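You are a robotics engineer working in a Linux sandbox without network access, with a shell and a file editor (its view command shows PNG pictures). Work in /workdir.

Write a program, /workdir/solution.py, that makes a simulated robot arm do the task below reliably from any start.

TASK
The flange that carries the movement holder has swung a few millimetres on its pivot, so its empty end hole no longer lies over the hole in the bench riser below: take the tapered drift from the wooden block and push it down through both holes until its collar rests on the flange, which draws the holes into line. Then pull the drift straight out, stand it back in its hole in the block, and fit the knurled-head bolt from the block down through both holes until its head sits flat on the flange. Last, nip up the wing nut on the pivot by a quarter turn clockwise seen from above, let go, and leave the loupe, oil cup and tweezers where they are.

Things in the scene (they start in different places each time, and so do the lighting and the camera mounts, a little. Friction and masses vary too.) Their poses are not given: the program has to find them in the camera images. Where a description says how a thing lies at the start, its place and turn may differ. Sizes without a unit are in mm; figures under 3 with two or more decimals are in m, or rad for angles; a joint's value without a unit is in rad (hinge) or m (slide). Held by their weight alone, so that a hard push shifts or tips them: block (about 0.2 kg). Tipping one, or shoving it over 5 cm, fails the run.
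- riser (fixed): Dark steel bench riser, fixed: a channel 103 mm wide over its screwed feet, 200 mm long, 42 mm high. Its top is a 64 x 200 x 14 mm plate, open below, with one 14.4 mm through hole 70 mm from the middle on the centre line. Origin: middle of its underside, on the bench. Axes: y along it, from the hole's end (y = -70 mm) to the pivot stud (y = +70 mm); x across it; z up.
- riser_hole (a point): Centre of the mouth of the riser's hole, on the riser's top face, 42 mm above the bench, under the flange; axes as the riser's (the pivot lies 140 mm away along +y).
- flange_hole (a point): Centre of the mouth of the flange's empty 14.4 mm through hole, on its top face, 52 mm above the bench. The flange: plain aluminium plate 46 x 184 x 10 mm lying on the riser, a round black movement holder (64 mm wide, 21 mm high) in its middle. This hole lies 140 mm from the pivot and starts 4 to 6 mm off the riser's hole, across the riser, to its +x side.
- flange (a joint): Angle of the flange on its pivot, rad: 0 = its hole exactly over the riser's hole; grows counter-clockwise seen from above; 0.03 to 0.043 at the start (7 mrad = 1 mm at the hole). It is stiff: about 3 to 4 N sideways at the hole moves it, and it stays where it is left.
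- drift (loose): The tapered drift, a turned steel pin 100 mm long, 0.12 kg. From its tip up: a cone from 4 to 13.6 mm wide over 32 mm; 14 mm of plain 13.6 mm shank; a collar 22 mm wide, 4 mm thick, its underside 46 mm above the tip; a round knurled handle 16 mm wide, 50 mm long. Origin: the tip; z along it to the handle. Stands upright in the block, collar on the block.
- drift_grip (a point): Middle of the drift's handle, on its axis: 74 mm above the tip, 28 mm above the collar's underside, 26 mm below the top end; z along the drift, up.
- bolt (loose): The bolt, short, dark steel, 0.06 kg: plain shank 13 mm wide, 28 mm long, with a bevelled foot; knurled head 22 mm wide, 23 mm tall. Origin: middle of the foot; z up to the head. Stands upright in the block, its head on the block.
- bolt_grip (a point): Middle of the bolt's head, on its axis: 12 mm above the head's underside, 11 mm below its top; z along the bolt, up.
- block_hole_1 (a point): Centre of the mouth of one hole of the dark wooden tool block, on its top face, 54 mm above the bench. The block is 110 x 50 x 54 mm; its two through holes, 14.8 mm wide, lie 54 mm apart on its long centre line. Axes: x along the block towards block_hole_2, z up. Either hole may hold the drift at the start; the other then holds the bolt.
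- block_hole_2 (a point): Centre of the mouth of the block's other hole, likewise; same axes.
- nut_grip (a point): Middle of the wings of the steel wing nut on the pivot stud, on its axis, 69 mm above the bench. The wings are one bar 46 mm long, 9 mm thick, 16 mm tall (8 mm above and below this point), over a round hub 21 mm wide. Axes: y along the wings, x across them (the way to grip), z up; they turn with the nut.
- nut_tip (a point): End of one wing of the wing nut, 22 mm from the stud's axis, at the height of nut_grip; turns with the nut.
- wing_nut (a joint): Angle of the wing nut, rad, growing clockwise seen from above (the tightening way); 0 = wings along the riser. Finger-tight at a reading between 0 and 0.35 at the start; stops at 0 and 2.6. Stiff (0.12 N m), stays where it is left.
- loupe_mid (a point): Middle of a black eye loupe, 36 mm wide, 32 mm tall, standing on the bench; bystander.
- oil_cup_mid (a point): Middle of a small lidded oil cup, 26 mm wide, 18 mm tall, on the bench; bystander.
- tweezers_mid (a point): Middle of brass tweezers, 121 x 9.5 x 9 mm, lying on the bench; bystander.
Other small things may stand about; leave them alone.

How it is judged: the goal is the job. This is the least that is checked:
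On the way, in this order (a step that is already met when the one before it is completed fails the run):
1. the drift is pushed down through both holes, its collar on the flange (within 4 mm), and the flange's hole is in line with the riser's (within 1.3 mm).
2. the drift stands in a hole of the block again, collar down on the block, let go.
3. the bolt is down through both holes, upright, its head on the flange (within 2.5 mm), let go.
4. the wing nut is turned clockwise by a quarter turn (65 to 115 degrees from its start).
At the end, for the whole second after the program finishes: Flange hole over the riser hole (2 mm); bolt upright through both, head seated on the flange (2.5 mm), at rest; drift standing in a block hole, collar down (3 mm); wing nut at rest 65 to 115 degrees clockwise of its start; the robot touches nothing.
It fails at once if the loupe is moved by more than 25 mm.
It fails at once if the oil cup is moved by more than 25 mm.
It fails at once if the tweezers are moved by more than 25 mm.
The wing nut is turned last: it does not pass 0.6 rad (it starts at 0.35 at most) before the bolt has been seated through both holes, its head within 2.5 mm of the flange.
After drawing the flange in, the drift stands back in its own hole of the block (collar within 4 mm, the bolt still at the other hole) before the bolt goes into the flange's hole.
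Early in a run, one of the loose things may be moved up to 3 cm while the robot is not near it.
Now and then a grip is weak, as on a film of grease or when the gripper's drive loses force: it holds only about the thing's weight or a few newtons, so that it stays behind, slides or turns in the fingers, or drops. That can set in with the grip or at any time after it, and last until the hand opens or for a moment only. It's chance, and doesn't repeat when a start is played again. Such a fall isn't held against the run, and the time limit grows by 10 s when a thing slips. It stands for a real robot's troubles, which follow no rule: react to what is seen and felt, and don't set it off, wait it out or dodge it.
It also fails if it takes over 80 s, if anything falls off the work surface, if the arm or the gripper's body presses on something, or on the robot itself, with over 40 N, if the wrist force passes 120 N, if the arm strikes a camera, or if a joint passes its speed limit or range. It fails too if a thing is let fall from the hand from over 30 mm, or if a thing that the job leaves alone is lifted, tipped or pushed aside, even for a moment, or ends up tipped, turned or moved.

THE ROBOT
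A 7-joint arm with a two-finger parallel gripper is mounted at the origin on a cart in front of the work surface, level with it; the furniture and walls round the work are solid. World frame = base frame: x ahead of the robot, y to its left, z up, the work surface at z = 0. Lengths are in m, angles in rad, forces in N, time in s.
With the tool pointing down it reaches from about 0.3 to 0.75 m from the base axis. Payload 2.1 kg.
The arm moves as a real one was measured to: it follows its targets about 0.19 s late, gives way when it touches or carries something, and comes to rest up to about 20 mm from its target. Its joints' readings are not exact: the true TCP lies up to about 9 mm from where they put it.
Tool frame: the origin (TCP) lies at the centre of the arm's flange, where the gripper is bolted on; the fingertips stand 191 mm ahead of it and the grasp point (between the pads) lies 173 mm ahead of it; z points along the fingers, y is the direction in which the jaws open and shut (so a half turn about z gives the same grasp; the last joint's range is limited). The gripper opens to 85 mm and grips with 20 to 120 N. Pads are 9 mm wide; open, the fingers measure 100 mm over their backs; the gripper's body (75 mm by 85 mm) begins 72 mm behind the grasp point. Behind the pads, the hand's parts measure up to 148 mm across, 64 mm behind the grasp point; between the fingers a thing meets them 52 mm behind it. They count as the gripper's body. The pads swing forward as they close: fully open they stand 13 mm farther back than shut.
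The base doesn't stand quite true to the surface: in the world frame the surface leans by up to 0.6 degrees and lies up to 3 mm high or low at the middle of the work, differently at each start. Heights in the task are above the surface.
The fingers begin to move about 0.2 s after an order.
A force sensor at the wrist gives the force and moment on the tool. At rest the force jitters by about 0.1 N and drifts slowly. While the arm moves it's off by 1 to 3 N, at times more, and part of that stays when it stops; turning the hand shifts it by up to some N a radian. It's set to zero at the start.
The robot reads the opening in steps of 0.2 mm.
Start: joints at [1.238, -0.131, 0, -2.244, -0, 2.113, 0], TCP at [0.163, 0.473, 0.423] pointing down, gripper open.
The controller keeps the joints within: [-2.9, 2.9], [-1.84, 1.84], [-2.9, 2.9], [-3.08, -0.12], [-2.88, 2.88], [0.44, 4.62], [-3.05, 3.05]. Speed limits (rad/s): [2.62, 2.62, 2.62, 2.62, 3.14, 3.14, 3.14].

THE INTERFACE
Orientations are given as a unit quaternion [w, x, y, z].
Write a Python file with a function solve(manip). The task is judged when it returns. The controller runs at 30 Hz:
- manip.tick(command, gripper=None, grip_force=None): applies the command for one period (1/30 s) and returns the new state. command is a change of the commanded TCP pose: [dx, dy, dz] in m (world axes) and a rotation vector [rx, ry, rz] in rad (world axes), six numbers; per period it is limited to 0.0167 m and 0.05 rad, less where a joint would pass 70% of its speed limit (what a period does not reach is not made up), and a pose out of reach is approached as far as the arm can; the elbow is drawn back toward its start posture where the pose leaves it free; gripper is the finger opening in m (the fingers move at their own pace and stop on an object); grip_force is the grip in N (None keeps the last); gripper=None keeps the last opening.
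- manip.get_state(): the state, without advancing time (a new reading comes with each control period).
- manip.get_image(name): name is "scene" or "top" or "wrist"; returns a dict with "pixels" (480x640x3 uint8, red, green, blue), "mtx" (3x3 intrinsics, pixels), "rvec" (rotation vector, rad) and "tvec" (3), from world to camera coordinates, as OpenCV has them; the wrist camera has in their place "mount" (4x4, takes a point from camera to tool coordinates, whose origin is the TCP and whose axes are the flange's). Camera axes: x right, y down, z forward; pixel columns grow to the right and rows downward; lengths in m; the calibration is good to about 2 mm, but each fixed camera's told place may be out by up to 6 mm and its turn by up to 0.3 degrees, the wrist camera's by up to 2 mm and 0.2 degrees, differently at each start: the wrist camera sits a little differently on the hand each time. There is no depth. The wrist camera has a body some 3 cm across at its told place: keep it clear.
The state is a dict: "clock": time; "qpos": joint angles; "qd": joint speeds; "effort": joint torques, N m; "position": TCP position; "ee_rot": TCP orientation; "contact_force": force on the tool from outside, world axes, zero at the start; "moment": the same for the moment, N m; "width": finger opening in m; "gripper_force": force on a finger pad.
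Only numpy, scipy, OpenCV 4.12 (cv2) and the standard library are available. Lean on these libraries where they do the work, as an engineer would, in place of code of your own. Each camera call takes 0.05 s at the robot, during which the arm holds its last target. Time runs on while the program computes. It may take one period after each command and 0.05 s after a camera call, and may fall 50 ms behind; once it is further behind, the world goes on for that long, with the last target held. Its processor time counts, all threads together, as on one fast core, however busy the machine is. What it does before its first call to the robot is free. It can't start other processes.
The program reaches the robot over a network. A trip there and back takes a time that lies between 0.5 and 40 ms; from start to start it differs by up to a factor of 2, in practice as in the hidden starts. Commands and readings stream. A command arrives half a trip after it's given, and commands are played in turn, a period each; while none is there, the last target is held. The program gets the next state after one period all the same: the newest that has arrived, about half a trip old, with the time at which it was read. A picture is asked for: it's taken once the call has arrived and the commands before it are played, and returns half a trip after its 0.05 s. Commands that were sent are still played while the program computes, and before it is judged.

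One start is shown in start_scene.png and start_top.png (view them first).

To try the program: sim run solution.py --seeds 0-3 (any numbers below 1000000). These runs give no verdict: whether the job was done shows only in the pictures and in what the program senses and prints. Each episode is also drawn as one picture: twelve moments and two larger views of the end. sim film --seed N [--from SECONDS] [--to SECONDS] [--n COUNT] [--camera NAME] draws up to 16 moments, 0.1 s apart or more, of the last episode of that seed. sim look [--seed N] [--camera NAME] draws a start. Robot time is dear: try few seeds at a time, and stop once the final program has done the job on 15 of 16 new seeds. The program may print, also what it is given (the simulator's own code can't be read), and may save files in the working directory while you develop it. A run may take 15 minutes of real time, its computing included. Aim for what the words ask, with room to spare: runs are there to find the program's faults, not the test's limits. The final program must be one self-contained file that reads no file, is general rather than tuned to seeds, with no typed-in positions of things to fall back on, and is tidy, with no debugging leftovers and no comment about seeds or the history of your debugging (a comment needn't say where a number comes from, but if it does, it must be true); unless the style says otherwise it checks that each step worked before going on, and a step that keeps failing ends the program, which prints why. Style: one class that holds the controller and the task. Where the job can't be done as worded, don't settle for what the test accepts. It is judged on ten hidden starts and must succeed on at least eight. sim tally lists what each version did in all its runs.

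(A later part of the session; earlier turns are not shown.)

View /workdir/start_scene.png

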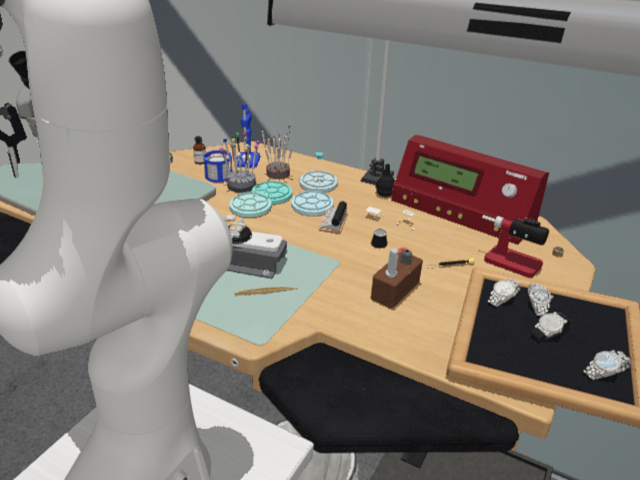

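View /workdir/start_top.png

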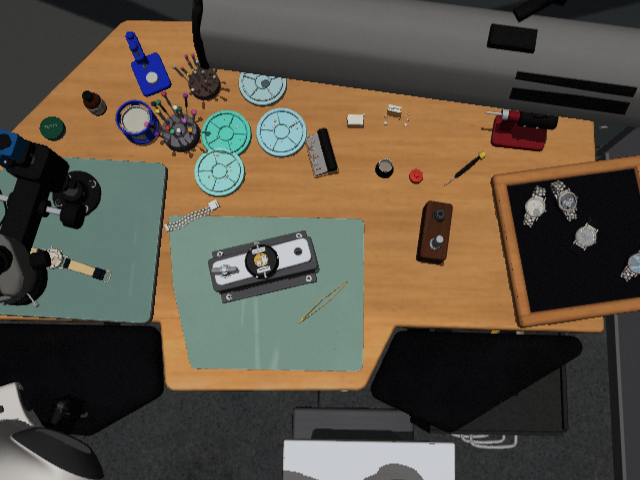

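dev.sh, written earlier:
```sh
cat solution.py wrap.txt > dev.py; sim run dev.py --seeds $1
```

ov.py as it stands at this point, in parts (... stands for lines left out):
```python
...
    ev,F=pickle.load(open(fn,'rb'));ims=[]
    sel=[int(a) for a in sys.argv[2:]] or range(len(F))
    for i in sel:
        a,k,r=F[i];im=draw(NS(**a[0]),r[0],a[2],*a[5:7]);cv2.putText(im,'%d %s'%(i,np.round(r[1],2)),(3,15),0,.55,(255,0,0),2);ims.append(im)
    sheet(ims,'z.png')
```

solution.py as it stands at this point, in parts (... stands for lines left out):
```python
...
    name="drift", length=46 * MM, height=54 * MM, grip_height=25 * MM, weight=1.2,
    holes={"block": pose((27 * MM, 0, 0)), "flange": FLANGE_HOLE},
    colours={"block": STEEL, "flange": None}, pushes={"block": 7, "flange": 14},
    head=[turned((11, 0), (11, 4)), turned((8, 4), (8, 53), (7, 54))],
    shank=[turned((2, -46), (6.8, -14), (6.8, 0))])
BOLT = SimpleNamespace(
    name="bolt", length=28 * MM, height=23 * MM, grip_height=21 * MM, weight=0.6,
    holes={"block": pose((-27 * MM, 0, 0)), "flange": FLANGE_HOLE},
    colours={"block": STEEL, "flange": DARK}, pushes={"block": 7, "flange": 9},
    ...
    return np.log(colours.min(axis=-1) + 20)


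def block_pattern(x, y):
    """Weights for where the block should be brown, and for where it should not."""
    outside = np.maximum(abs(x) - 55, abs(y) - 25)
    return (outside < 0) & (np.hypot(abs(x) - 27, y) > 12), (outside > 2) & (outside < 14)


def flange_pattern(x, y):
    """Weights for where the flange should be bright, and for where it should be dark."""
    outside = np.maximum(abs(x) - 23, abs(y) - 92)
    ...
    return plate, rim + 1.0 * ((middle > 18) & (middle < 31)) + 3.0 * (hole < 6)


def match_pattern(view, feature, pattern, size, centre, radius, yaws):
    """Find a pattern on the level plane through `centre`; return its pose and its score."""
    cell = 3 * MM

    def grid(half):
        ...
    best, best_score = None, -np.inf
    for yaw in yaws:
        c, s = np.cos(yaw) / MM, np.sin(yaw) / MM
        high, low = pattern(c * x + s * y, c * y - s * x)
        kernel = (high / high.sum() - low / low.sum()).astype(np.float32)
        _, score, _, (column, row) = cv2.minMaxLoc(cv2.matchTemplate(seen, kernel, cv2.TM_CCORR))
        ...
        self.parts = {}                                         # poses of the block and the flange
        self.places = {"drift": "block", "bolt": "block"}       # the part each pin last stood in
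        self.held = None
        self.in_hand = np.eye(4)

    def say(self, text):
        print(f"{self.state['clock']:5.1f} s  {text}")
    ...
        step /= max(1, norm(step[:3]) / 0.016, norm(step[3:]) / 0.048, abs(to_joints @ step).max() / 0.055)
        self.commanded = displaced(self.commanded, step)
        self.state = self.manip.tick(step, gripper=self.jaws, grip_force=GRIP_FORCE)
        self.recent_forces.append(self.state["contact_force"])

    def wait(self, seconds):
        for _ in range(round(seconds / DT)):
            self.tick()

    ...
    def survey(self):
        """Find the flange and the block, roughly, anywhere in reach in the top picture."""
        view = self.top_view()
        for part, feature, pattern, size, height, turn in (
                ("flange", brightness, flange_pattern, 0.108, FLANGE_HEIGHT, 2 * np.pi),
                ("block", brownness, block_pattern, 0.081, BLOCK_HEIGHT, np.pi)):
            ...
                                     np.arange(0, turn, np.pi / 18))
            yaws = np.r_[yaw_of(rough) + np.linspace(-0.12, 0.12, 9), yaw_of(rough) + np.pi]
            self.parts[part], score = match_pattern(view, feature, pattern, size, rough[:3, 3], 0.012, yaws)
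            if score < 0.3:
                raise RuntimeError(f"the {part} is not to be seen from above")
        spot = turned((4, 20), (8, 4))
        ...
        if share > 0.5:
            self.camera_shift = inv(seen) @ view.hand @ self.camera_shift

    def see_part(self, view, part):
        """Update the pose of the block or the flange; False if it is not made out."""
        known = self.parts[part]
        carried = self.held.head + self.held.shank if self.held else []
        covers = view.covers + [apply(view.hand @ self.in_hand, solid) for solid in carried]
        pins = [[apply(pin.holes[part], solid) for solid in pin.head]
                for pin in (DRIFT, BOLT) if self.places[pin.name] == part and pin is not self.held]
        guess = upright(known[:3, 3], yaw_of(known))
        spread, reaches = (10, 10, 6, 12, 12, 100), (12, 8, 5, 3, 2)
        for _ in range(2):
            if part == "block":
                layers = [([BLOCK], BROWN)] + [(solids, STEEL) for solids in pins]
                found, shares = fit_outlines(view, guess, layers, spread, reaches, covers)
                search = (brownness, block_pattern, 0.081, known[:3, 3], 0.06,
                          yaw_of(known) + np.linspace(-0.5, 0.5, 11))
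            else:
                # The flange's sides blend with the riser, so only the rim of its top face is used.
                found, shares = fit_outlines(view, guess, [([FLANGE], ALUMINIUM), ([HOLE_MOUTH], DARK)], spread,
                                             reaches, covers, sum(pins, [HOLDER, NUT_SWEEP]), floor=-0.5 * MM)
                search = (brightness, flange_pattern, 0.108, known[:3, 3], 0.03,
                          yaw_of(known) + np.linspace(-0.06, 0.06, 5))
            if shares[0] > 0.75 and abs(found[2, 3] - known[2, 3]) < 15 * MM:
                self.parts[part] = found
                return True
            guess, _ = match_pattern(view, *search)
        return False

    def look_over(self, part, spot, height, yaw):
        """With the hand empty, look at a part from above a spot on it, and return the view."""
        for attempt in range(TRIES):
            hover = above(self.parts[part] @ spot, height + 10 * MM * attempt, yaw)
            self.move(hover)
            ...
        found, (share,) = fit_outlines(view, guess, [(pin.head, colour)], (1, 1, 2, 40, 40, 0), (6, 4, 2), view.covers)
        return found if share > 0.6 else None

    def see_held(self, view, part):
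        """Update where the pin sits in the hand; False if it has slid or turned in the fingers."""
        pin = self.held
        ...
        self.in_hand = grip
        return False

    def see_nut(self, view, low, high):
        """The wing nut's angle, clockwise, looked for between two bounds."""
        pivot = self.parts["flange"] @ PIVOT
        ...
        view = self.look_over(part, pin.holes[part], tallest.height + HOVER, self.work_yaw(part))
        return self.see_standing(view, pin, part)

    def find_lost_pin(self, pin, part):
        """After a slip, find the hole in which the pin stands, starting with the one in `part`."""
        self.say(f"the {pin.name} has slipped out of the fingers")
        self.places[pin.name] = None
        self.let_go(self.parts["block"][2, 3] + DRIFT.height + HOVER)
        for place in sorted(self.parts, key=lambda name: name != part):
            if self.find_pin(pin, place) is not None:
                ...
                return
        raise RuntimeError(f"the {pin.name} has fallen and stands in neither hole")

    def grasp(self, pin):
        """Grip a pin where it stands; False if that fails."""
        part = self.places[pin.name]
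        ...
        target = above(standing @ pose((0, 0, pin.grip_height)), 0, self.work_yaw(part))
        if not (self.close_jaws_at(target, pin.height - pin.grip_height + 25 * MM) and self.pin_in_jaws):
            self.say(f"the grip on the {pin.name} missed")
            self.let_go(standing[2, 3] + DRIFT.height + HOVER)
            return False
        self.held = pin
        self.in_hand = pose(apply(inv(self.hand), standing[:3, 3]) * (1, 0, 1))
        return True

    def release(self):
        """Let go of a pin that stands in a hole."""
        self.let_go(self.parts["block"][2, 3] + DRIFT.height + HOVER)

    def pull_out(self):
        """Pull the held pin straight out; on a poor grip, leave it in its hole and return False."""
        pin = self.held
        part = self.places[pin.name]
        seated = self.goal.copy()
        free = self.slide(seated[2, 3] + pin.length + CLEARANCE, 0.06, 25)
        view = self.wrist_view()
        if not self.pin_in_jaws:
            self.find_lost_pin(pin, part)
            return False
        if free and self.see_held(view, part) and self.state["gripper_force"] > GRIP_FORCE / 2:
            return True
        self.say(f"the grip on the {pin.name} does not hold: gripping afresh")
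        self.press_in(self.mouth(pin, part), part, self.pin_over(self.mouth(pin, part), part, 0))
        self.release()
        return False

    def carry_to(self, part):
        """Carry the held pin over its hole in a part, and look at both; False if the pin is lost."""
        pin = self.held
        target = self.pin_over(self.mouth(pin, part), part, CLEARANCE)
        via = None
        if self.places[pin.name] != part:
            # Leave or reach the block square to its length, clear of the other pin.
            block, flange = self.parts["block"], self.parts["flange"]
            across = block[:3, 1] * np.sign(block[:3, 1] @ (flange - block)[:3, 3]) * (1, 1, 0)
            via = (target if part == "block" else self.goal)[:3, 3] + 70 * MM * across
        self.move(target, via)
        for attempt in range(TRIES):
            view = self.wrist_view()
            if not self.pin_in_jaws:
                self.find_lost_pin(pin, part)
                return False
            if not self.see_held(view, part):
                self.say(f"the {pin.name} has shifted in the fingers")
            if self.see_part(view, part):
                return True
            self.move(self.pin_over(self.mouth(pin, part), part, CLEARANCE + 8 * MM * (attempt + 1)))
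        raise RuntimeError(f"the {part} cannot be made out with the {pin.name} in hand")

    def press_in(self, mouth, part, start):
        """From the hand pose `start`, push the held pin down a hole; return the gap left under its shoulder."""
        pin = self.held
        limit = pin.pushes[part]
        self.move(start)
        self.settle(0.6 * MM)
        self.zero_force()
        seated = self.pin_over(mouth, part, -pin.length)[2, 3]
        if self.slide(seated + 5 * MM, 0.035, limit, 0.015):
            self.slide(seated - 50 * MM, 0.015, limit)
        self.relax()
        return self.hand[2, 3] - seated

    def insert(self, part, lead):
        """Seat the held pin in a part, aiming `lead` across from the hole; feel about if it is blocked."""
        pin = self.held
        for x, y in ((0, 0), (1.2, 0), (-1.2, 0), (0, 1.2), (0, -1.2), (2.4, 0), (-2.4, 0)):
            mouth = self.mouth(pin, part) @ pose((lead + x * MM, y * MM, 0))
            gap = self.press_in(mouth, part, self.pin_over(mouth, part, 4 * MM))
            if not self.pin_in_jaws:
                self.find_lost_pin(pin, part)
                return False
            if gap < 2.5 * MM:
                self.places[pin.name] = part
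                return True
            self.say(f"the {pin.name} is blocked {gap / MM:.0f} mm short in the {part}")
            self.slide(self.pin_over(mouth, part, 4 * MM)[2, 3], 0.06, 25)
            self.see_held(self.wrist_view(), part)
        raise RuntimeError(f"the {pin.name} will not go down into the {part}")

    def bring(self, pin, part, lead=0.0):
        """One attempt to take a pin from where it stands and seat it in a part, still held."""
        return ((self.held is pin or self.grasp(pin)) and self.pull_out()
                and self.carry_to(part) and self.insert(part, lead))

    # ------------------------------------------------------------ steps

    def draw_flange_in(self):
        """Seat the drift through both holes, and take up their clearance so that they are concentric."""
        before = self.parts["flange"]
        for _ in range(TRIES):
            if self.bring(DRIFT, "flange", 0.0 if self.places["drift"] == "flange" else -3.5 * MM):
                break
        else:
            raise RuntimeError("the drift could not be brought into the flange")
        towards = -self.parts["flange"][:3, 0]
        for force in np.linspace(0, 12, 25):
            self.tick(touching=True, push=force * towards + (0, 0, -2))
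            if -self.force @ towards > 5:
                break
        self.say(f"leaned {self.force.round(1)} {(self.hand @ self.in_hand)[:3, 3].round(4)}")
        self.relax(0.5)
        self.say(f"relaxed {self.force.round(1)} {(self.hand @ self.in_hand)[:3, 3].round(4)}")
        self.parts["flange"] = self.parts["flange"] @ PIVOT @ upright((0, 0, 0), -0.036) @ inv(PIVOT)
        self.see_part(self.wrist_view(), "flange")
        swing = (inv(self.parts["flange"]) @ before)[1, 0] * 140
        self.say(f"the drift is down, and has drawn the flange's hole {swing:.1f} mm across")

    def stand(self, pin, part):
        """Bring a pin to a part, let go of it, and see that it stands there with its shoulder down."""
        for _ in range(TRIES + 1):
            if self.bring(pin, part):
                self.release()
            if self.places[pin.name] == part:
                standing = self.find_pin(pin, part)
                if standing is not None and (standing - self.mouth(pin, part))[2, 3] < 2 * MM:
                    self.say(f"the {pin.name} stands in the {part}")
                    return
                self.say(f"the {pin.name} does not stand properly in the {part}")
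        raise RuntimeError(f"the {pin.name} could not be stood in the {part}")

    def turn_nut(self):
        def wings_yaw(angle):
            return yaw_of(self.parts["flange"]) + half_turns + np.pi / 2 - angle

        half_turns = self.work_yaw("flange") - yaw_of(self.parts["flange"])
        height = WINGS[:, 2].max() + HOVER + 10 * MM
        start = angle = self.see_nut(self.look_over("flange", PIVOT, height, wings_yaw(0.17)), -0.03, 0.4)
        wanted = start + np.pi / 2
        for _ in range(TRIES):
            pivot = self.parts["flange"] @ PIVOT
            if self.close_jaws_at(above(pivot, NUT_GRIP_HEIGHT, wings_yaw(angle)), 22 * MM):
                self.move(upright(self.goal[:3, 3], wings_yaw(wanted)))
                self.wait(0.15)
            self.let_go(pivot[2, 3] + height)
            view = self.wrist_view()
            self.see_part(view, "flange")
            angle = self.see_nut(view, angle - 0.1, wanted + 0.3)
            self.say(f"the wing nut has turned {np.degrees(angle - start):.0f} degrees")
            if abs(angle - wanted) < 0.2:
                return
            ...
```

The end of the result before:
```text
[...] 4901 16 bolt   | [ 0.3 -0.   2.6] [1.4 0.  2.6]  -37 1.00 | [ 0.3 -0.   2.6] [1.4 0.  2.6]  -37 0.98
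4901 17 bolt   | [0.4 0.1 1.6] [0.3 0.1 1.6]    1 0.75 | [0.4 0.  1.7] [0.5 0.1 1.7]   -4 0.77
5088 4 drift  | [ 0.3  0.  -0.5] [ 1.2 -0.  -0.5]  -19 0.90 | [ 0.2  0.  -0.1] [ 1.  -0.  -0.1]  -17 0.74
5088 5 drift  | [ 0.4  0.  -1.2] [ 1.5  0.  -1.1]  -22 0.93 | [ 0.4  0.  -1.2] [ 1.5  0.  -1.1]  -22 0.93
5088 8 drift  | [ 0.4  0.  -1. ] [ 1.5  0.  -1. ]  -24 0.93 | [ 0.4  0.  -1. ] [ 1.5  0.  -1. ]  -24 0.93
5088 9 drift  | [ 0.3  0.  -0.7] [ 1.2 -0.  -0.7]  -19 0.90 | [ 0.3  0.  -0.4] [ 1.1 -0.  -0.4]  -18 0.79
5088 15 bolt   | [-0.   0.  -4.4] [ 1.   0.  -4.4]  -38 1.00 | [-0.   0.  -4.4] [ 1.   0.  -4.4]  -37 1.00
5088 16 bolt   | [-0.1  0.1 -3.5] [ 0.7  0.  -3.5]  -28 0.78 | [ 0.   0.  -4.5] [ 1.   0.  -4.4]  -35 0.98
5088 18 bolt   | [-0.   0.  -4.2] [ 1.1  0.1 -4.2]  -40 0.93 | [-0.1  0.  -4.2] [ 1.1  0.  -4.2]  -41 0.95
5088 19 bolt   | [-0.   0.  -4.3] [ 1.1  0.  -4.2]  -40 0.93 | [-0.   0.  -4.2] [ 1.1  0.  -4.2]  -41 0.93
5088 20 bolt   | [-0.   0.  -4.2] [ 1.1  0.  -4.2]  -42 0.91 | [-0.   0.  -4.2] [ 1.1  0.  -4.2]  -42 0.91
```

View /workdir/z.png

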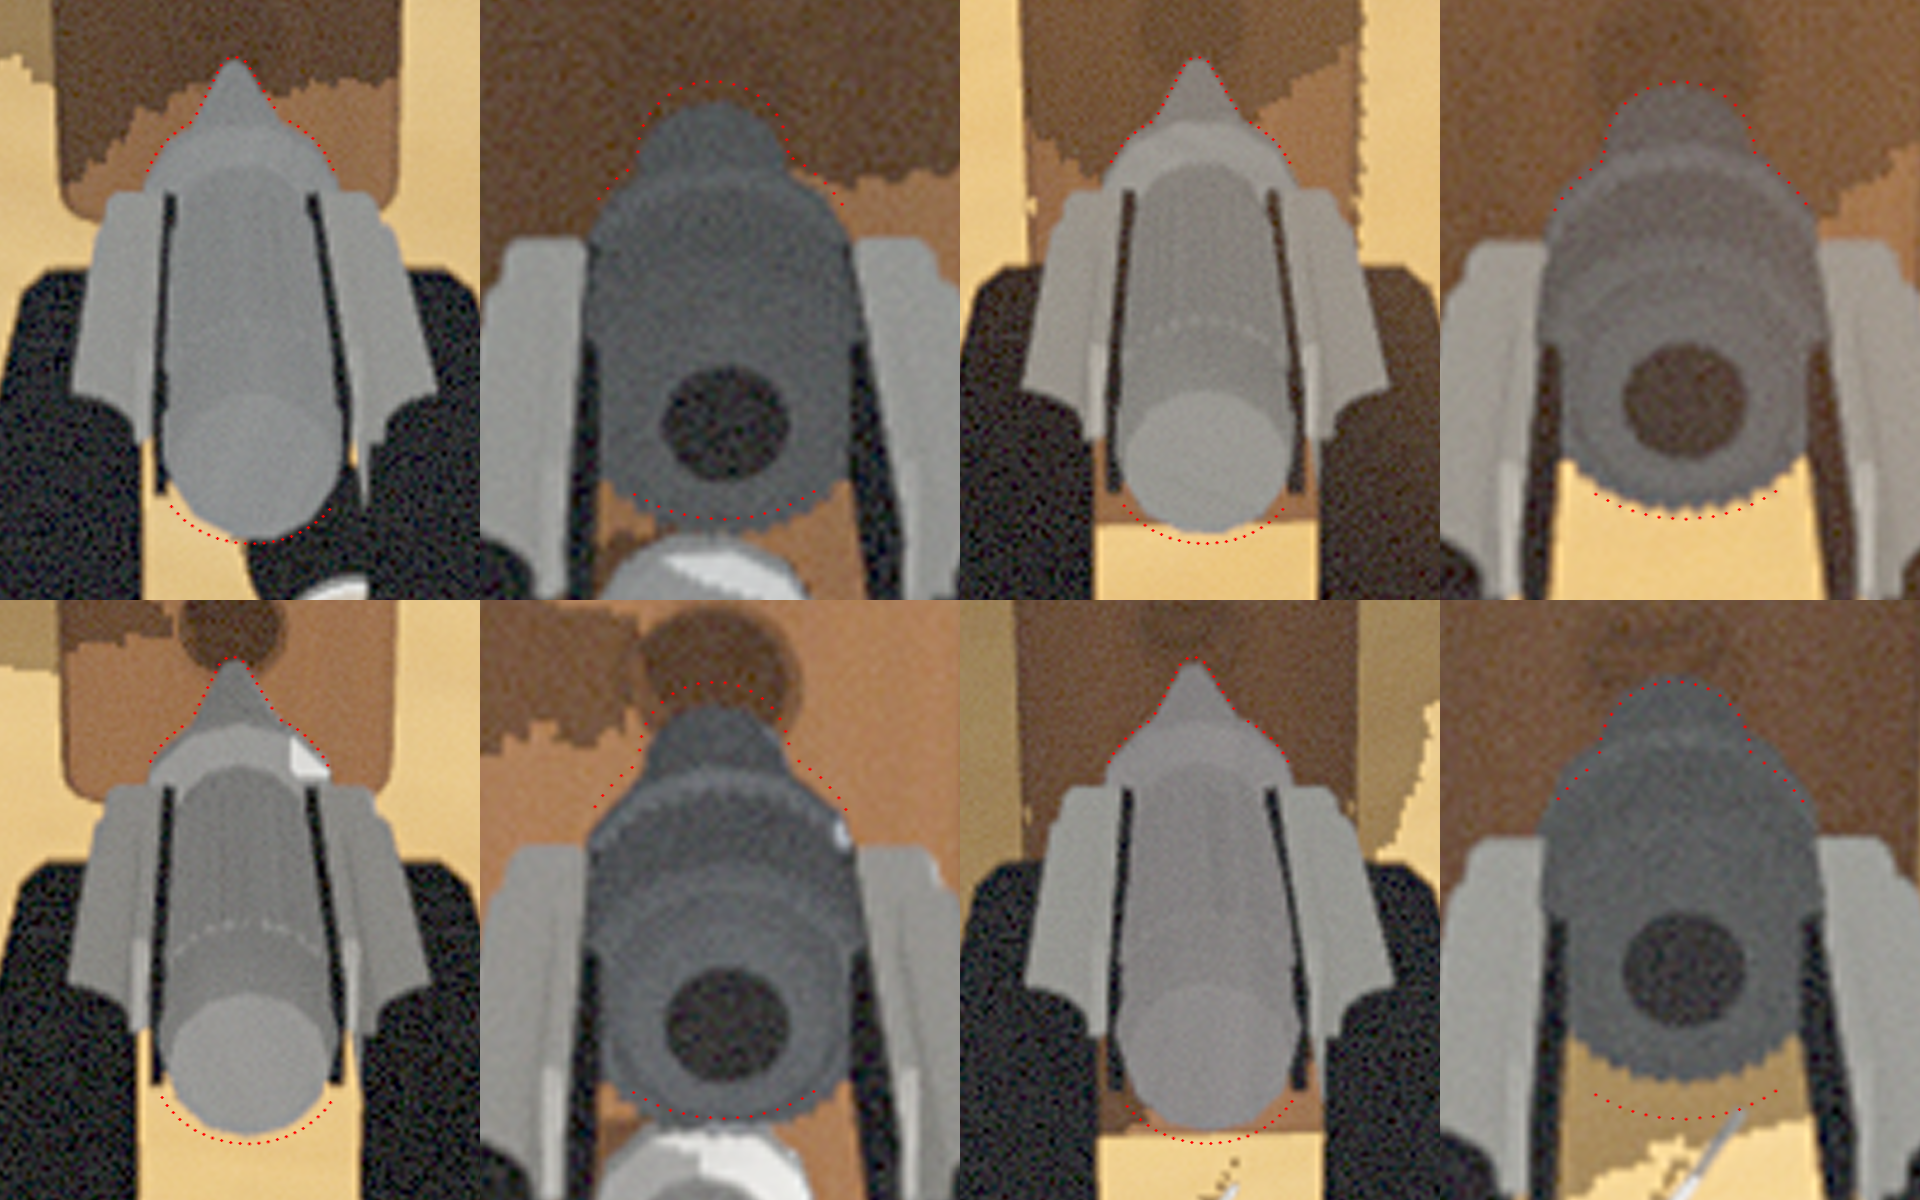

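```bash
cd /workdir; python3 - <<'E'
s=open('solution.py').read()
def rep(a,b,new):
    global s
    i=s.index(a);j=s.index(b,i);s=s[:i]+new+s[j:]
def sub(a,b):
    global s
    assert a in s,a
    s=s.replace(a,b)
sub("(8, 53), (7, 54)","(8, 52), (6.8, 54)");sub("grip_height=21 * MM","grip_height=22 * MM")
sub("""        self.in_hand = np.eye(4)
""","""        self.in_hand = np.eye(4)                                # the held pin's pose in the hand
        self.slipped = False                                    # whether the present grip has let it move
        self.felt_hole = None                                   # where the seated drift showed the holes to be
""")
sub("""        self.recent_forces.append(self.state["contact_force"])
""","""        self.recent_forces.append(self.state["contact_force"])
        if self.held and self.state["gripper_force"] < GRIP_FORCE / 2:
            self.slipped = True
""")
rep("    def see_part(","    def look_over(",'''    def see_part(self, view, part):
        """Update the pose of the block or the flange; False if it is not made out."""
        known = self.parts[part]
        carried = self.held.head + self.held.shank if self.held else []
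        covers = view.covers + [apply(view.hand @ self.in_hand, solid) for solid in carried]
        pins = [[apply(pin.holes[part], solid) for solid in pin.head]
                for pin in (DRIFT, BOLT) if self.places[pin.name] == part and pin is not self.held]
        if part == "block":
            layers, hidden = [([BLOCK], BROWN)] + [(solids, STEEL) for solids in pins], {}
            pattern, radius, turns = BLOCK_PATTERN, 0.06, np.linspace(-0.5, 0.5, 11)
        else:
            # The flange's sides blend with the riser, so only the rim of its top face is used.
            layers = [([FLANGE], ALUMINIUM), ([HOLE_MOUTH], DARK)]
            hidden = {"covering": sum(pins, [HOLDER, NUT_SWEEP]), "floor": -0.5 * MM}
            pattern, radius, turns = FLANGE_PATTERN, 0.03, np.linspace(-0.06, 0.06, 5)

        def fit(guess):
            found, shares = fit_outlines(view, guess, layers, (10, 10, 6, 12, 12, 100), (12, 8, 5, 3, 2),
                                         covers, **hidden)
            return shares[0] * (abs(found[2, 3] - known[2, 3]) < 15 * MM), found

        share, found = fit(above(known, 0, yaw_of(known)))
        if share < 0.93:
            guess, _ = match_pattern(view, pattern, known[:3, 3], radius, yaw_of(known) + turns)
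            share, found = max((share, found), fit(guess), key=lambda result: result[0])
        if share > 0.75:
            self.parts[part] = found
        return share > 0.75

''')
sub('''def match_pattern(view, feature, pattern, size, centre, radius, yaws):
    """Find a pattern on the level plane through `centre`; return its pose and its score."""
''','''# What to look at in the picture, the weights to lay over it, and how far they reach.
BLOCK_PATTERN = (brownness, block_weights, 81 * MM)
FLANGE_PATTERN = (brightness, flange_weights, 108 * MM)


def match_pattern(view, pattern, centre, radius, yaws):
    """Find a pattern on the level plane through `centre`; return its pose and its score."""
    feature, weights, size = pattern
''')
sub("def block_pattern","def block_weights");sub("def flange_pattern","def flange_weights");sub("high, low = pattern(","high, low = weights(")
rep("        for part, feature, pattern, size","            if score < 0.3",'''        for part, pattern, height, turn in (("flange", FLANGE_PATTERN, FLANGE_HEIGHT, 2 * np.pi),
                                            ("block", BLOCK_PATTERN, BLOCK_HEIGHT, np.pi)):
            rough, _ = match_pattern(view, pattern, np.array([MID_REACH, 0, height]), 0.33,
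                                     np.arange(0, turn, np.pi / 18))
            yaws = np.r_[yaw_of(rough) + np.linspace(-0.12, 0.12, 9), yaw_of(rough) + np.pi]
            self.parts[part], score = match_pattern(view, pattern, rough[:3, 3], 0.012, yaws)
''')
rep("    def see_held(","    def see_nut(",'''    def see_held(self, view):
        """Update where the pin sits in the hand, and note if it has slid or turned in the fingers."""
        pin = self.held
        solids, tip = pin.head + pin.shank, (0, 0, -pin.length)

        def fit(grip):
            found, (share,) = fit_outlines(view, view.hand @ grip, [(solids, None)],
                                           (0.3, 0.3, 4, 3, 30, 0), (7, 5, 3, 2), view.covers)
            return share, inv(view.hand) @ found

        share, grip = fit(self.in_hand)
        if share < 0.68:
            slips = [pose(turn=(0, tilt, 0)) @ pose((self.in_hand[0, 3], 0, z - pin.grip_height))
                     for tilt in np.linspace(-0.3, 0.3, 7) for z in np.arange(6 * MM - pin.height, 13 * MM, 4 * MM)]
            likeliest = max(slips, key=lambda T: outline_score(view, view.hand @ T, solids, None))
            share, grip = max((share + 0.05, grip), fit(likeliest), key=lambda result: result[0])
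        if share < 0.6:
            self.slipped = self.slipped or share < 0.4
            return
        moved = apply(grip, tip) - apply(self.in_hand, tip)
        if norm(moved[:2]) > 2.5 * MM:
            self.in_hand, self.slipped = grip, True
        else:
            self.in_hand[2, 3] += moved[2]
            self.slipped = self.slipped or not -3 * MM < moved[2] < 4.5 * MM

''')
sub("        self.held = pin\n","        self.held, self.slipped = pin, False\n")
rep("    def pull_out(","    def turn_nut(",'''    def pull_out(self):
        """Pull the held pin straight out; on a poor grip, leave it in its hole and return False."""
        pin = self.held
        part = self.places[pin.name]
        mouth = self.hand @ self.in_hand
        free = self.slide(self.goal[2, 3] + pin.length + CLEARANCE, 0.06, 25)
        view = self.wrist_view()
        if self.lost_pin(part):
            return False
        self.see_held(view)
        if free and not self.slipped:
            return True
        self.say(f"the grip on the {pin.name} has slipped: putting it back to grip afresh")
        self.press_in(mouth, part)
        if not self.lost_pin(part):
            self.release()
        return False

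    def carry_to(self, part):
        """Carry the held pin over its hole in a part, and look at it again; False if it is lost."""
        pin = self.held
        target = self.pin_over(self.aim(part), part, CLEARANCE)
        # Leave or reach the block square to its length, clear of the other pin.
        block, flange = self.parts["block"], self.parts["flange"]
        across = block[:3, 1] * np.sign(block[:3, 1] @ (flange - block)[:3, 3]) * (1, 1, 0)
        self.move(target, via=(target if part == "block" else self.goal)[:3, 3] + 70 * MM * across)
        for attempt in range(1, TRIES + 1):
            view = self.wrist_view()
            if self.lost_pin(part):
                return False
            self.see_held(view)
            if part == "flange" or self.see_part(view, part):
                return True
            self.move(self.pin_over(self.aim(part), part, CLEARANCE + 10 * MM * attempt))
        raise RuntimeError(f"the {part} cannot be made out with the {pin.name} in hand")

    def aim(self, part):
        """Where the held pin is to go down."""
        mouth = self.mouth(self.held, part)
        if part == "block":
            return mouth
        if self.felt_hole is not None:
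            return self.felt_hole
        # The drift's tip has to pass both holes, and the riser's lies to the flange's -x side.
        return mouth @ pose((-3 * MM * (self.places["drift"] == "block"), 0, 0))

    def press_in(self, mouth, part):
        """Push the held pin down a hole until it stops; return the gap left under its shoulder."""
        pin = self.held
        start = self.pin_over(mouth, part, 4 * MM)
        if self.goal[2, 3] > start[2, 3] - 2 * MM:
            self.move(start)
            self.settle(0.6 * MM)
            self.zero_force()
        seated = self.pin_over(mouth, part, -pin.length)[2, 3]
        if self.slide(min(seated + 5 * MM, self.goal[2, 3]), 0.035, pin.pushes[part], 0.015):
            self.slide(seated - 50 * MM, 0.015, pin.pushes[part])
        self.relax()
        return self.hand[2, 3] - seated

    def insert(self, part):
        """Push the held pin into its hole in a part, feeling about if it is blocked; False if it is lost."""
        pin, aim = self.held, self.aim(part)
        for x, y in ((0, 0), (1.2, 0), (-1.2, 0), (0, 1.2), (0, -1.2), (2.4, 0), (-2.4, 0)):
            mouth = aim @ pose((x * MM, y * MM, 0))
            gap = self.press_in(mouth, part)
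            if self.lost_pin(part):
                return False
            if gap < 12 * MM:
                self.places[pin.name] = part
                self.slipped = self.slipped or abs(gap) > 2.5 * MM
                return True
            self.say(f"the {pin.name} is blocked {gap / MM:.0f} mm short in the {part}")
            self.slide(self.pin_over(mouth, part, 5 * MM)[2, 3], 0.06, 25)
            view = self.wrist_view()
            if self.lost_pin(part):
                return False
            self.see_held(view)
        raise RuntimeError(f"the {pin.name} will not go down into the {part}")

    def bring(self, pin, part):
        """One attempt to take a pin from where it stands and push it into a part, still held."""
        if self.held is not pin and not self.grasp(pin):
            return False
        if self.places[pin.name] != part and not (self.pull_out() and self.carry_to(part)):
            return False
        return self.insert(part)

    # ------------------------------------------------------------ steps

    def draw_flange_in(self):
        """Seat the drift through both holes, and take up their clearance so that they are concentric."""
        before = self.mouth(DRIFT, "flange")
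        for _ in range(TRIES + 1):
            if self.bring(DRIFT, "flange"):
                if not self.slipped:
                    break
                self.say("the drift is in, but may not be right down: gripping afresh")
                self.release()
        else:
            raise RuntimeError("the drift could not be seated in the flange")
        towards = -before[:3, 0]
        for force in np.linspace(0, 12, 25):
            self.tick(touching=True, push=force * towards + (0, 0, -2))
            if -self.force @ towards > 5:
                break
        self.relax(0.4)
        self.felt_hole = above(self.hand @ self.in_hand, 0, yaw_of(before))
        drawn = (self.felt_hole - before)[:3, 3] @ towards
        if not 2 * MM < drawn < 8.5 * MM:
            raise RuntimeError(f"the drift is down {drawn / MM:.1f} mm across, which is not the riser's hole")
        self.parts["flange"] = (before @ inv(FLANGE_HOLE) @ PIVOT
                                @ upright((0, 0, 0), -drawn / (140 * MM)) @ inv(PIVOT))
        self.say(f"the drift is down on its collar, and has drawn the flange {drawn / MM:.1f} mm across")

    def stand(self, pin, part):
        """Bring a pin to a part, let go of it, and see that it stands there with its shoulder down."""
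        for _ in range(TRIES + 1):
            if self.bring(pin, part):
                self.release()
            if self.places[pin.name] == part:
                standing = self.find_pin(pin, part)
                if standing is not None and (standing - self.mouth(pin, part))[2, 3] < 2 * MM:
                    self.say(f"the {pin.name} stands in the {part}")
                    return
                self.say(f"the {pin.name} does not stand properly in the {part}")
        raise RuntimeError(f"the {pin.name} could not be stood in the {part}")

''')
rep("    def find_lost_pin(","    def grasp(",'''    def lost_pin(self, part):
        """Whether the held pin is gone; if so, find the hole it stands in, starting with the one in `part`."""
        if self.pin_in_jaws:
            return False
        pin = self.held
        self.say(f"the {pin.name} has slipped out of the fingers")
        self.places[pin.name] = None
        self.release()
        for place in sorted(self.parts, key=lambda name: name != part):
            self.places[pin.name] = place
            if self.find_pin(pin, place) is not None:
                return True
        raise RuntimeError(f"the {pin.name} has fallen and stands in neither hole")

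''')
sub("        self.places[pin.name] = None\n","")
sub('''        """Let go of a pin that stands in a hole."""''','''        """Let go of a pin, and rise clear of both."""''')
sub("            self.let_go(standing[2, 3] + DRIFT.height + HOVER)\n","            self.release()\n")
sub("""            if self.close_jaws_at(above""","""            if self.close_jaws_at(above""")
open('solution.py','w').write(s)
w=open('wrap.txt').read().replace("s.held.name+' dtip'","s.held.name+' %s'%s.slipped+' dtip'").replace("def fit_outlines(*a,**k):\n    r=_fit(*a,**k)","def fit_outlines(*a,**k):\n    r=_fit(*a,**k)")
w+='''_o=FlangeFitter.tick
def _t(self,*a,**k):
    _o(self,*a,**k)
    g=self.state['gripper_force']
    if self.jaws==0 and getattr(self,'_g',0)>60 and g<=60:self.say('    !! force drop %.0f'%g)
    self._g=g
FlangeFitter.tick=_t
'''
open('wrap.txt','w').write(w)
o=open('ov.py').read().replace("im=draw(NS(**a[0]),r[0],a[2],*a[5:7])","im=draw(NS(**a[0]),r[0],a[2],a[5] if len(a)>5 else (),k.get('covering',()))");open('ov.py','w').write(o)
E
sh dev.sh 4-7
```

```text
seed 4: ran (49.51 s, 0.24 s of it while the program computed)
  peaks (forces smoothed over 0.04 s; joint_speed as a share of its limit): {'wrist_N': 10.77, 'joint_speed': 0.4}
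  printed:
      2.9 s      . calibrate_camera [ 2.2 -0.7  0.7][1.] #0
      3.4 s      . see_part flange[457.9  97.4  57.2] -0.274 [1.9 1.4][1.  0.9] #1
      4.4 s      . see_part flange[457.5  96.6  57.2] -0.277 [-1.5  3.5][0.98 1.  ] #2
      6.2 s      . see_part block[ 554.  -142.8   58.7] 0.056 [-3.6 14.4][0.2  0.27 0.12] [1.   0.66 1.  ] #4
      7.1 s      . see_part block[ 553.7 -143.6   58.6] 0.056 [-9.4 13.7][0.99 0.63 0.98] #5
      7.1 s      . see_standing drift[ 1.1  0.1 -0.2][0.84] #6
     11.5 s      . see_held drift False dtip[0.6 0.1 0. ] grip[ -0.1  -0.  -25.8][0.7] w13.7 f78 #7
     13.6 s      . see_held drift False dtip[0.5 0.  0. ] grip[ -0.1  -0.  -25.6][0.89] w13.7 f78 #8
     17.4 s      . press_in off[-1.8  2.5 -0.6] F[ 0.5 -0.2 -0.6] #8
     18.4 s  the drift is down on its collar, and has drawn the flange 6.0 mm across
     20.1 s      . see_held drift False dtip[0.6 0.  0. ] grip[ -0.1  -0.  -25.7][0.94] w13.7 f79 #9
     22.0 s      . see_held drift False dtip[0.7 0.1 0. ] grip[ -0.1  -0.  -25.7][0.83] w13.7 f79 #10
     22.0 s      . see_part block[ 553.8 -143.9   58.8] 0.050 [-14.4   1.6][0.98 0.96] #11
     25.5 s      . press_in off[ 0.9  0.7 -0.6] F[-0.2 -0.2  0.2] #11
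     27.2 s      . see_part block[ 553.7 -144.2   58.7] 0.048 [-10.8   4.3][0.99 0.69 0.93] #12
     27.2 s      . see_standing drift[ 1.  -0.1 -0.2][0.89] #13
     27.2 s  the drift stands in the block
     28.2 s      . see_part block[ 554.3 -142.9   58.1] 0.049 [6.  9.1][1.   0.76 0.97] #14
     28.2 s      . see_standing bolt[ 0.2  0.1 -0.3][0.98] #15
     32.1 s      . see_held bolt False dtip[ 0.8 -0.2  0. ] grip[ -0.4  -0.  -20.1][0.88] w16.6 f80 #16
     34.2 s      . see_held bolt False dtip[ 0.9 -0.3  0. ] grip[ -0.4  -0.  -21. ][0.9] w16.6 f80 #17
     37.0 s      . press_in off[0.1 0.1 2.1] F[ 0.1 -0.   0. ] #17
     39.2 s      . see_part flange[452.3  99.4  56.7] -0.310 [-0.6 -1. ][1. 0.] #18
     39.2 s      . see_standing bolt[ 0.9 -0.5 -0.4][1.] #19
     39.2 s  the bolt stands in the flange
     41.6 s      . see_part flange[455.2  99.3  57.7] -0.314 [-2.5  2.6][1. 0.] #20
     41.6 s      . see_nut 0.15 #20
     48.0 s      . see_part flange[455.6  98.5  57.7] -0.310 [-0.2  0.4][1. 0.] #21
     48.0 s      . see_nut 1.67 #21
     48.0 s  the wing nut has turned 87 degrees
     48.0 s  done
    d/r_2210587.pkl
seed 5: ran (47.32 s, 0.36 s of it while the program computed)
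  peaks (forces smoothed over 0.04 s; joint_speed as a share of its limit): {'wrist_N': 11.5, 'joint_speed': 0.45}
  printed:
      2.7 s      . calibrate_camera [ 3.2 -1.1  0.2][1.] #0
      3.2 s      . see_part flange[464.7 136.8  55. ] -0.125 [-2.6 -1.1][1. 1.] #1
      5.1 s      . see_part block[ 523.2 -181.2   52.9] 0.415 [-12.3   1.3][0.99 0.65 0.84] #2
      5.1 s      . see_standing drift[ 1.1  0.3 -0.3][0.86] #3
      9.4 s      . see_held drift False dtip[ 0.7  0.1 -0. ] grip[  0.7  -0.  -25.3][0.63] [0.63] w13.7 f79 #5
     11.9 s      . see_held drift False dtip[0.9 0.1 0. ] grip[  0.7  -0.  -25.3][0.86] w13.7 f79 #6
     15.8 s      . press_in off[-0.6  1.4 -1.6] F[ 0.1 -0.1 -0.9] #6
     17.0 s  the drift is down on its collar, and has drawn the flange 4.2 mm across
     18.6 s      . see_held drift False dtip[0.9 0.1 0. ] grip[  0.7  -0.  -25.2][0.88] w13.7 f80 #7
     20.8 s      . see_held drift False dtip[0.7 0.1 0. ] grip[  0.7  -0.  -25.3][0.61] [0.61] w13.7 f80 #9
     20.8 s      . see_part block[ 523.1 -181.5   52.6] 0.415 [-17.2  -4.7][1.   0.93] #10
     24.4 s      . press_in off[ 0.9  0.8 -0.2] F[-0.4 -0.  -0.2] #10
     26.1 s      . see_part block[ 523.1 -182.    52.4] 0.411 [-11.5  -6. ][0.99 0.65 0.86] #11
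     26.1 s      . see_standing drift[ 1.   0.2 -0.2][0.86] #12
     26.1 s  the drift stands in the block
     27.0 s      . see_part block[ 523.  -181.1   51.8] 0.411 [-0.9  0.5][1.   0.76 0.97] #13
     27.0 s      . see_standing bolt[ 0.1  0.3 -0.3][0.98] #14
     30.6 s      . see_held bolt False dtip[ 1.2  0.  -0. ] grip[ -0.   -0.  -18.9][0.82] w16.6 f80 #15
     33.0 s      . see_held bolt False dtip[ 0.5 -0.1  0. ] grip[ -0.   -0.  -20.2][0.74] w16.6 f80 #16
     35.6 s      . press_in off[-0.9 -0.4  2.3] F[-0.3  0.2  0. ] #16
     37.7 s      . see_part flange[460.2 138.2  54.7] -0.153 [-0.1 -0.6][1. 0.] #17
     37.7 s      . see_standing bolt[ 0.6 -0.7 -0.5][1.] #18
     37.7 s  the bolt stands in the flange
     40.0 s      . see_part flange[463.1 138.9  54.1] -0.154 [-1.9 -2.1][1. 0.] #19
     40.0 s      . see_nut 0.12 #19
     45.9 s      . see_part flange[463.2 138.6  55.3] -0.160 [-0.   0.3][0.89 0.  ] [0.89 0.  ] #21
     45.9 s      . see_nut 1.70 #21
     45.9 s  the wing nut has turned 91 degrees
     45.9 s  done
    d/r_2210471.pkl
seed 6: ran (52.61 s, 0.28 s of it while the program computed)
  peaks (forces smoothed over 0.04 s; joint_speed as a share of its limit): {'wrist_N': 11.4, 'joint_speed': 0.41}
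  printed:
      3.3 s      . calibrate_camera [ 1.7 -1.3 -2.2][1.] #0
      3.8 s      . see_part flange[498.6  41.   55.9] -0.034 [ 4.6 -1.1][0.95 0.94] #1
      5.8 s      . see_part block[ 590.9 -115.9   58.1] -0.280 [-8.4 -4.9][0.99 0.66 0.86] #2
      5.8 s      . see_standing drift[ 1.  -0.3 -0.2][0.89] #3
     10.0 s      . see_held drift False dtip[0.1 0.1 0. ] grip[  0.1   0.  -27.6][0.9] w13.7 f78 #4
     11.6 s      . see_held drift False dtip[0. 0. 0.] grip[  0.1   0.  -26.8][0.96] w13.7 f78 #5
     15.7 s      . press_in off[-1.8  1.8 -1. ] F[ 1.  -0.7 -1. ] #5
     16.8 s  the drift is down on its collar, and has drawn the flange 5.5 mm across
     18.5 s      . see_held drift False dtip[0.  0.1 0. ] grip[  0.1   0.  -26.9][0.94] w13.7 f79 #6
     20.2 s      . see_held drift False dtip[0.2 0.1 0. ] grip[  0.1   0.  -27.6][0.9] w13.7 f78 #7
     20.2 s      . see_part block[ 590.5 -117.3   58.1] -0.292 [-15.8 -10.5][0.98 0.95] #8
     23.9 s      . press_in off[ 1.2  0.3 -2.5] F[-0.1  0.  -0. ] #8
     25.6 s      . see_part block[ 590.4 -117.7   57.9] -0.296 [-14.4 -10.9][0.99 0.68 0.89] #9
     25.6 s      . see_standing drift[ 0.7 -0.5 -0.2][0.85] #10
     25.6 s  the drift stands in the block
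     26.6 s      . see_part block[ 591.5 -116.4   57.6] -0.295 [  1.  -16.1][1.   0.79 0.98] #11
     26.6 s      . see_standing bolt[ 0.2 -0.2 -0.3][1.] #12
     29.0 s      !! force drop 42
     30.3 s  the bolt has slipped out of the fingers
     31.8 s      . see_part block[ 591.2 -116.9   57.8] -0.282 [ -0.7 -15.2][1.   0.79 0.85] #13
     31.8 s      . see_standing bolt[ 0.2 -0.4 -0.3][0.97] #14
     32.3 s      . see_part block[ 591.2 -116.8   57.8] -0.282 [ -1.5 -15.3][1.  0.8 0.9] #15
     32.3 s      . see_standing bolt[ 0.1 -0.3 -0.3][1.] #16
     36.0 s      . see_held bolt False dtip[0.3 0.2 0. ] grip[ -0.4   0.  -21.7][0.93] w16.6 f80 #17
     37.7 s      . see_held bolt False dtip[-0.   0.1  0. ] grip[ -0.4   0.  -23.3][0.8] w16.6 f80 #18
     40.6 s      . press_in off[ 0.1 -0.2  1.1] F[-0.1 -0.1  0.1] #18
     42.8 s      . see_part flange[492.4  42.1  55.9] -0.075 [-1.1 -1.4][1. 0.] #19
     42.8 s      . see_standing bolt[ 0.9  0.2 -0.4][1.] #20
     42.8 s  the bolt stands in the flange
     45.1 s      . see_part flange[495.3  43.3  58. ] -0.080 [-1.4  5.9][1. 0.] #21
     45.1 s      . see_nut 0.24 #21
     51.1 s      . see_part flange[495.4  43.   58.5] -0.077 [-0.4  0.7][1. 0.] #22
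     51.1 s      . see_nut 1.79 #22
     51.1 s  the wing nut has turned 89 degrees
     51.1 s  done
    d/r_2210592.pkl
seed 7: ran (55.45 s, 0.13 s of it while the program computed)
  peaks (forces smoothed over 0.04 s; joint_speed as a share of its limit): {'wrist_N': 11.45, 'joint_speed': 0.4}
  printed:
      3.5 s      . calibrate_camera [ 1.8 -0.1 -1.2][1.] #0
      4.0 s      . see_part flange[502.1 -14.2  55.7] -0.167 [-3.  -1.3][1.   0.52] #1
      5.8 s      . see_part block[ 408.2 -184.6   53.3] 3.138 [-13.9   1.7][0.99 0.89 0.66] #2
      5.8 s      . see_standing drift[ 0.4 -0.  -0.2][0.93] #3
     10.0 s      . see_held drift False dtip[1.1 0.2 0. ] grip[  0.6   0.  -25.3][0.94] w13.7 f78 #4
     12.1 s      . see_held drift False dtip[ 1.2  0.1 -0. ] grip[  0.6   0.  -25.6][0.94] w13.7 f78 #5
     15.9 s      . press_in off[-0.8  1.6 -1.5] F[-0.4 -0.8 -0.3] #5
     17.0 s  the drift is down on its collar, and has drawn the flange 4.9 mm across
     18.7 s      . see_held drift False dtip[1.2 0.1 0. ] grip[  0.6   0.  -25.8][0.9] w13.7 f78 #6
     20.5 s      . see_held drift False dtip[1.  0.2 0. ] grip[  0.6   0.  -25.4][0.94] w13.7 f78 #7
     20.5 s      . see_part block[ 408.  -185.3   53.4] -3.134 [-12.6   0.3][0.99 0.  ] #8
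     23.8 s      . press_in off[ 0.5  0.5 -0.1] F[-0.   0.1 -0.3] #8
     25.6 s      . see_part block[ 407.9 -186.    53.3] -3.130 [-15.6  -6.2][1.   0.88 0.63] #9
     25.6 s      . see_standing drift[ 0.4 -0.3 -0.2][0.93] #10
     25.6 s  the drift stands in the block
     26.5 s      . see_part block[ 407.6 -187.    53.1] -3.129 [-27.   -6.7][0.99 1.   0.72] #11
     26.5 s      . see_standing bolt[ 0.9  0.1 -0.2][1.] #12
     28.9 s      !! force drop 43
     30.2 s      . see_held bolt True dtip[1.3 0.1 0. ] grip[  0.2   0.  -21.7][1.] w19.2 f25 #13
     30.2 s  the grip on the bolt has slipped: putting it back to grip afresh
     33.3 s      . press_in off[ 0.8 -0.4 -1. ] F[ 0.   0.1 -0.1] #13
     35.1 s      . see_part block[ 407.8 -187.7   53.1] 3.140 [-26.4  -9.8][0.99 1.   0.62] #14
     35.1 s      . see_standing bolt[ 0.9 -0.5 -0.2][1.] #15
     38.8 s      . see_held bolt False dtip[ 1.2  0.1 -0. ] grip[  0.4   0.  -22.2][1.] w16.6 f80 #16
     39.8 s      !! force drop 25
     40.8 s      . see_held bolt True dtip[1.3 0.1 0. ] grip[  0.4   0.  -26.4][0.93] w15.9 f83 #17
     43.5 s      . press_in off[ 0.7 -0.3  1.9] F[-0.3  0.  -0.3] #17
     45.6 s      . see_part flange[497.4 -12.6  55.4] -0.197 [-1.  -1.9][1. 0.] #18
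     45.6 s      . see_standing bolt[ 1.  -0.2 -0.5][1.] #19
     45.6 s  the bolt stands in the flange
     48.0 s      . see_part flange[501.  -12.3  53.9] -0.196 [ -5.8 -21.5][1. 0.] #20
     48.0 s      . see_nut 0.30 #20
     54.0 s      . see_part flange[501.1 -12.4  55.8] -0.203 [-0.  0.][1. 0.] #21
     54.0 s      . see_nut 1.82 #21
     54.0 s  the wing nut has turned 87 degrees
     54.0 s  done
    d/r_2210741.pkl
seed 4 drawn, picture: /workdir/pics/film_13_4.png
seed 5 drawn, picture: /workdir/pics/film_13_5.png
seed 6 drawn, picture: /workdir/pics/film_13_6.png
seed 7 drawn, picture: /workdir/pics/film_13_7.png
4 run
```

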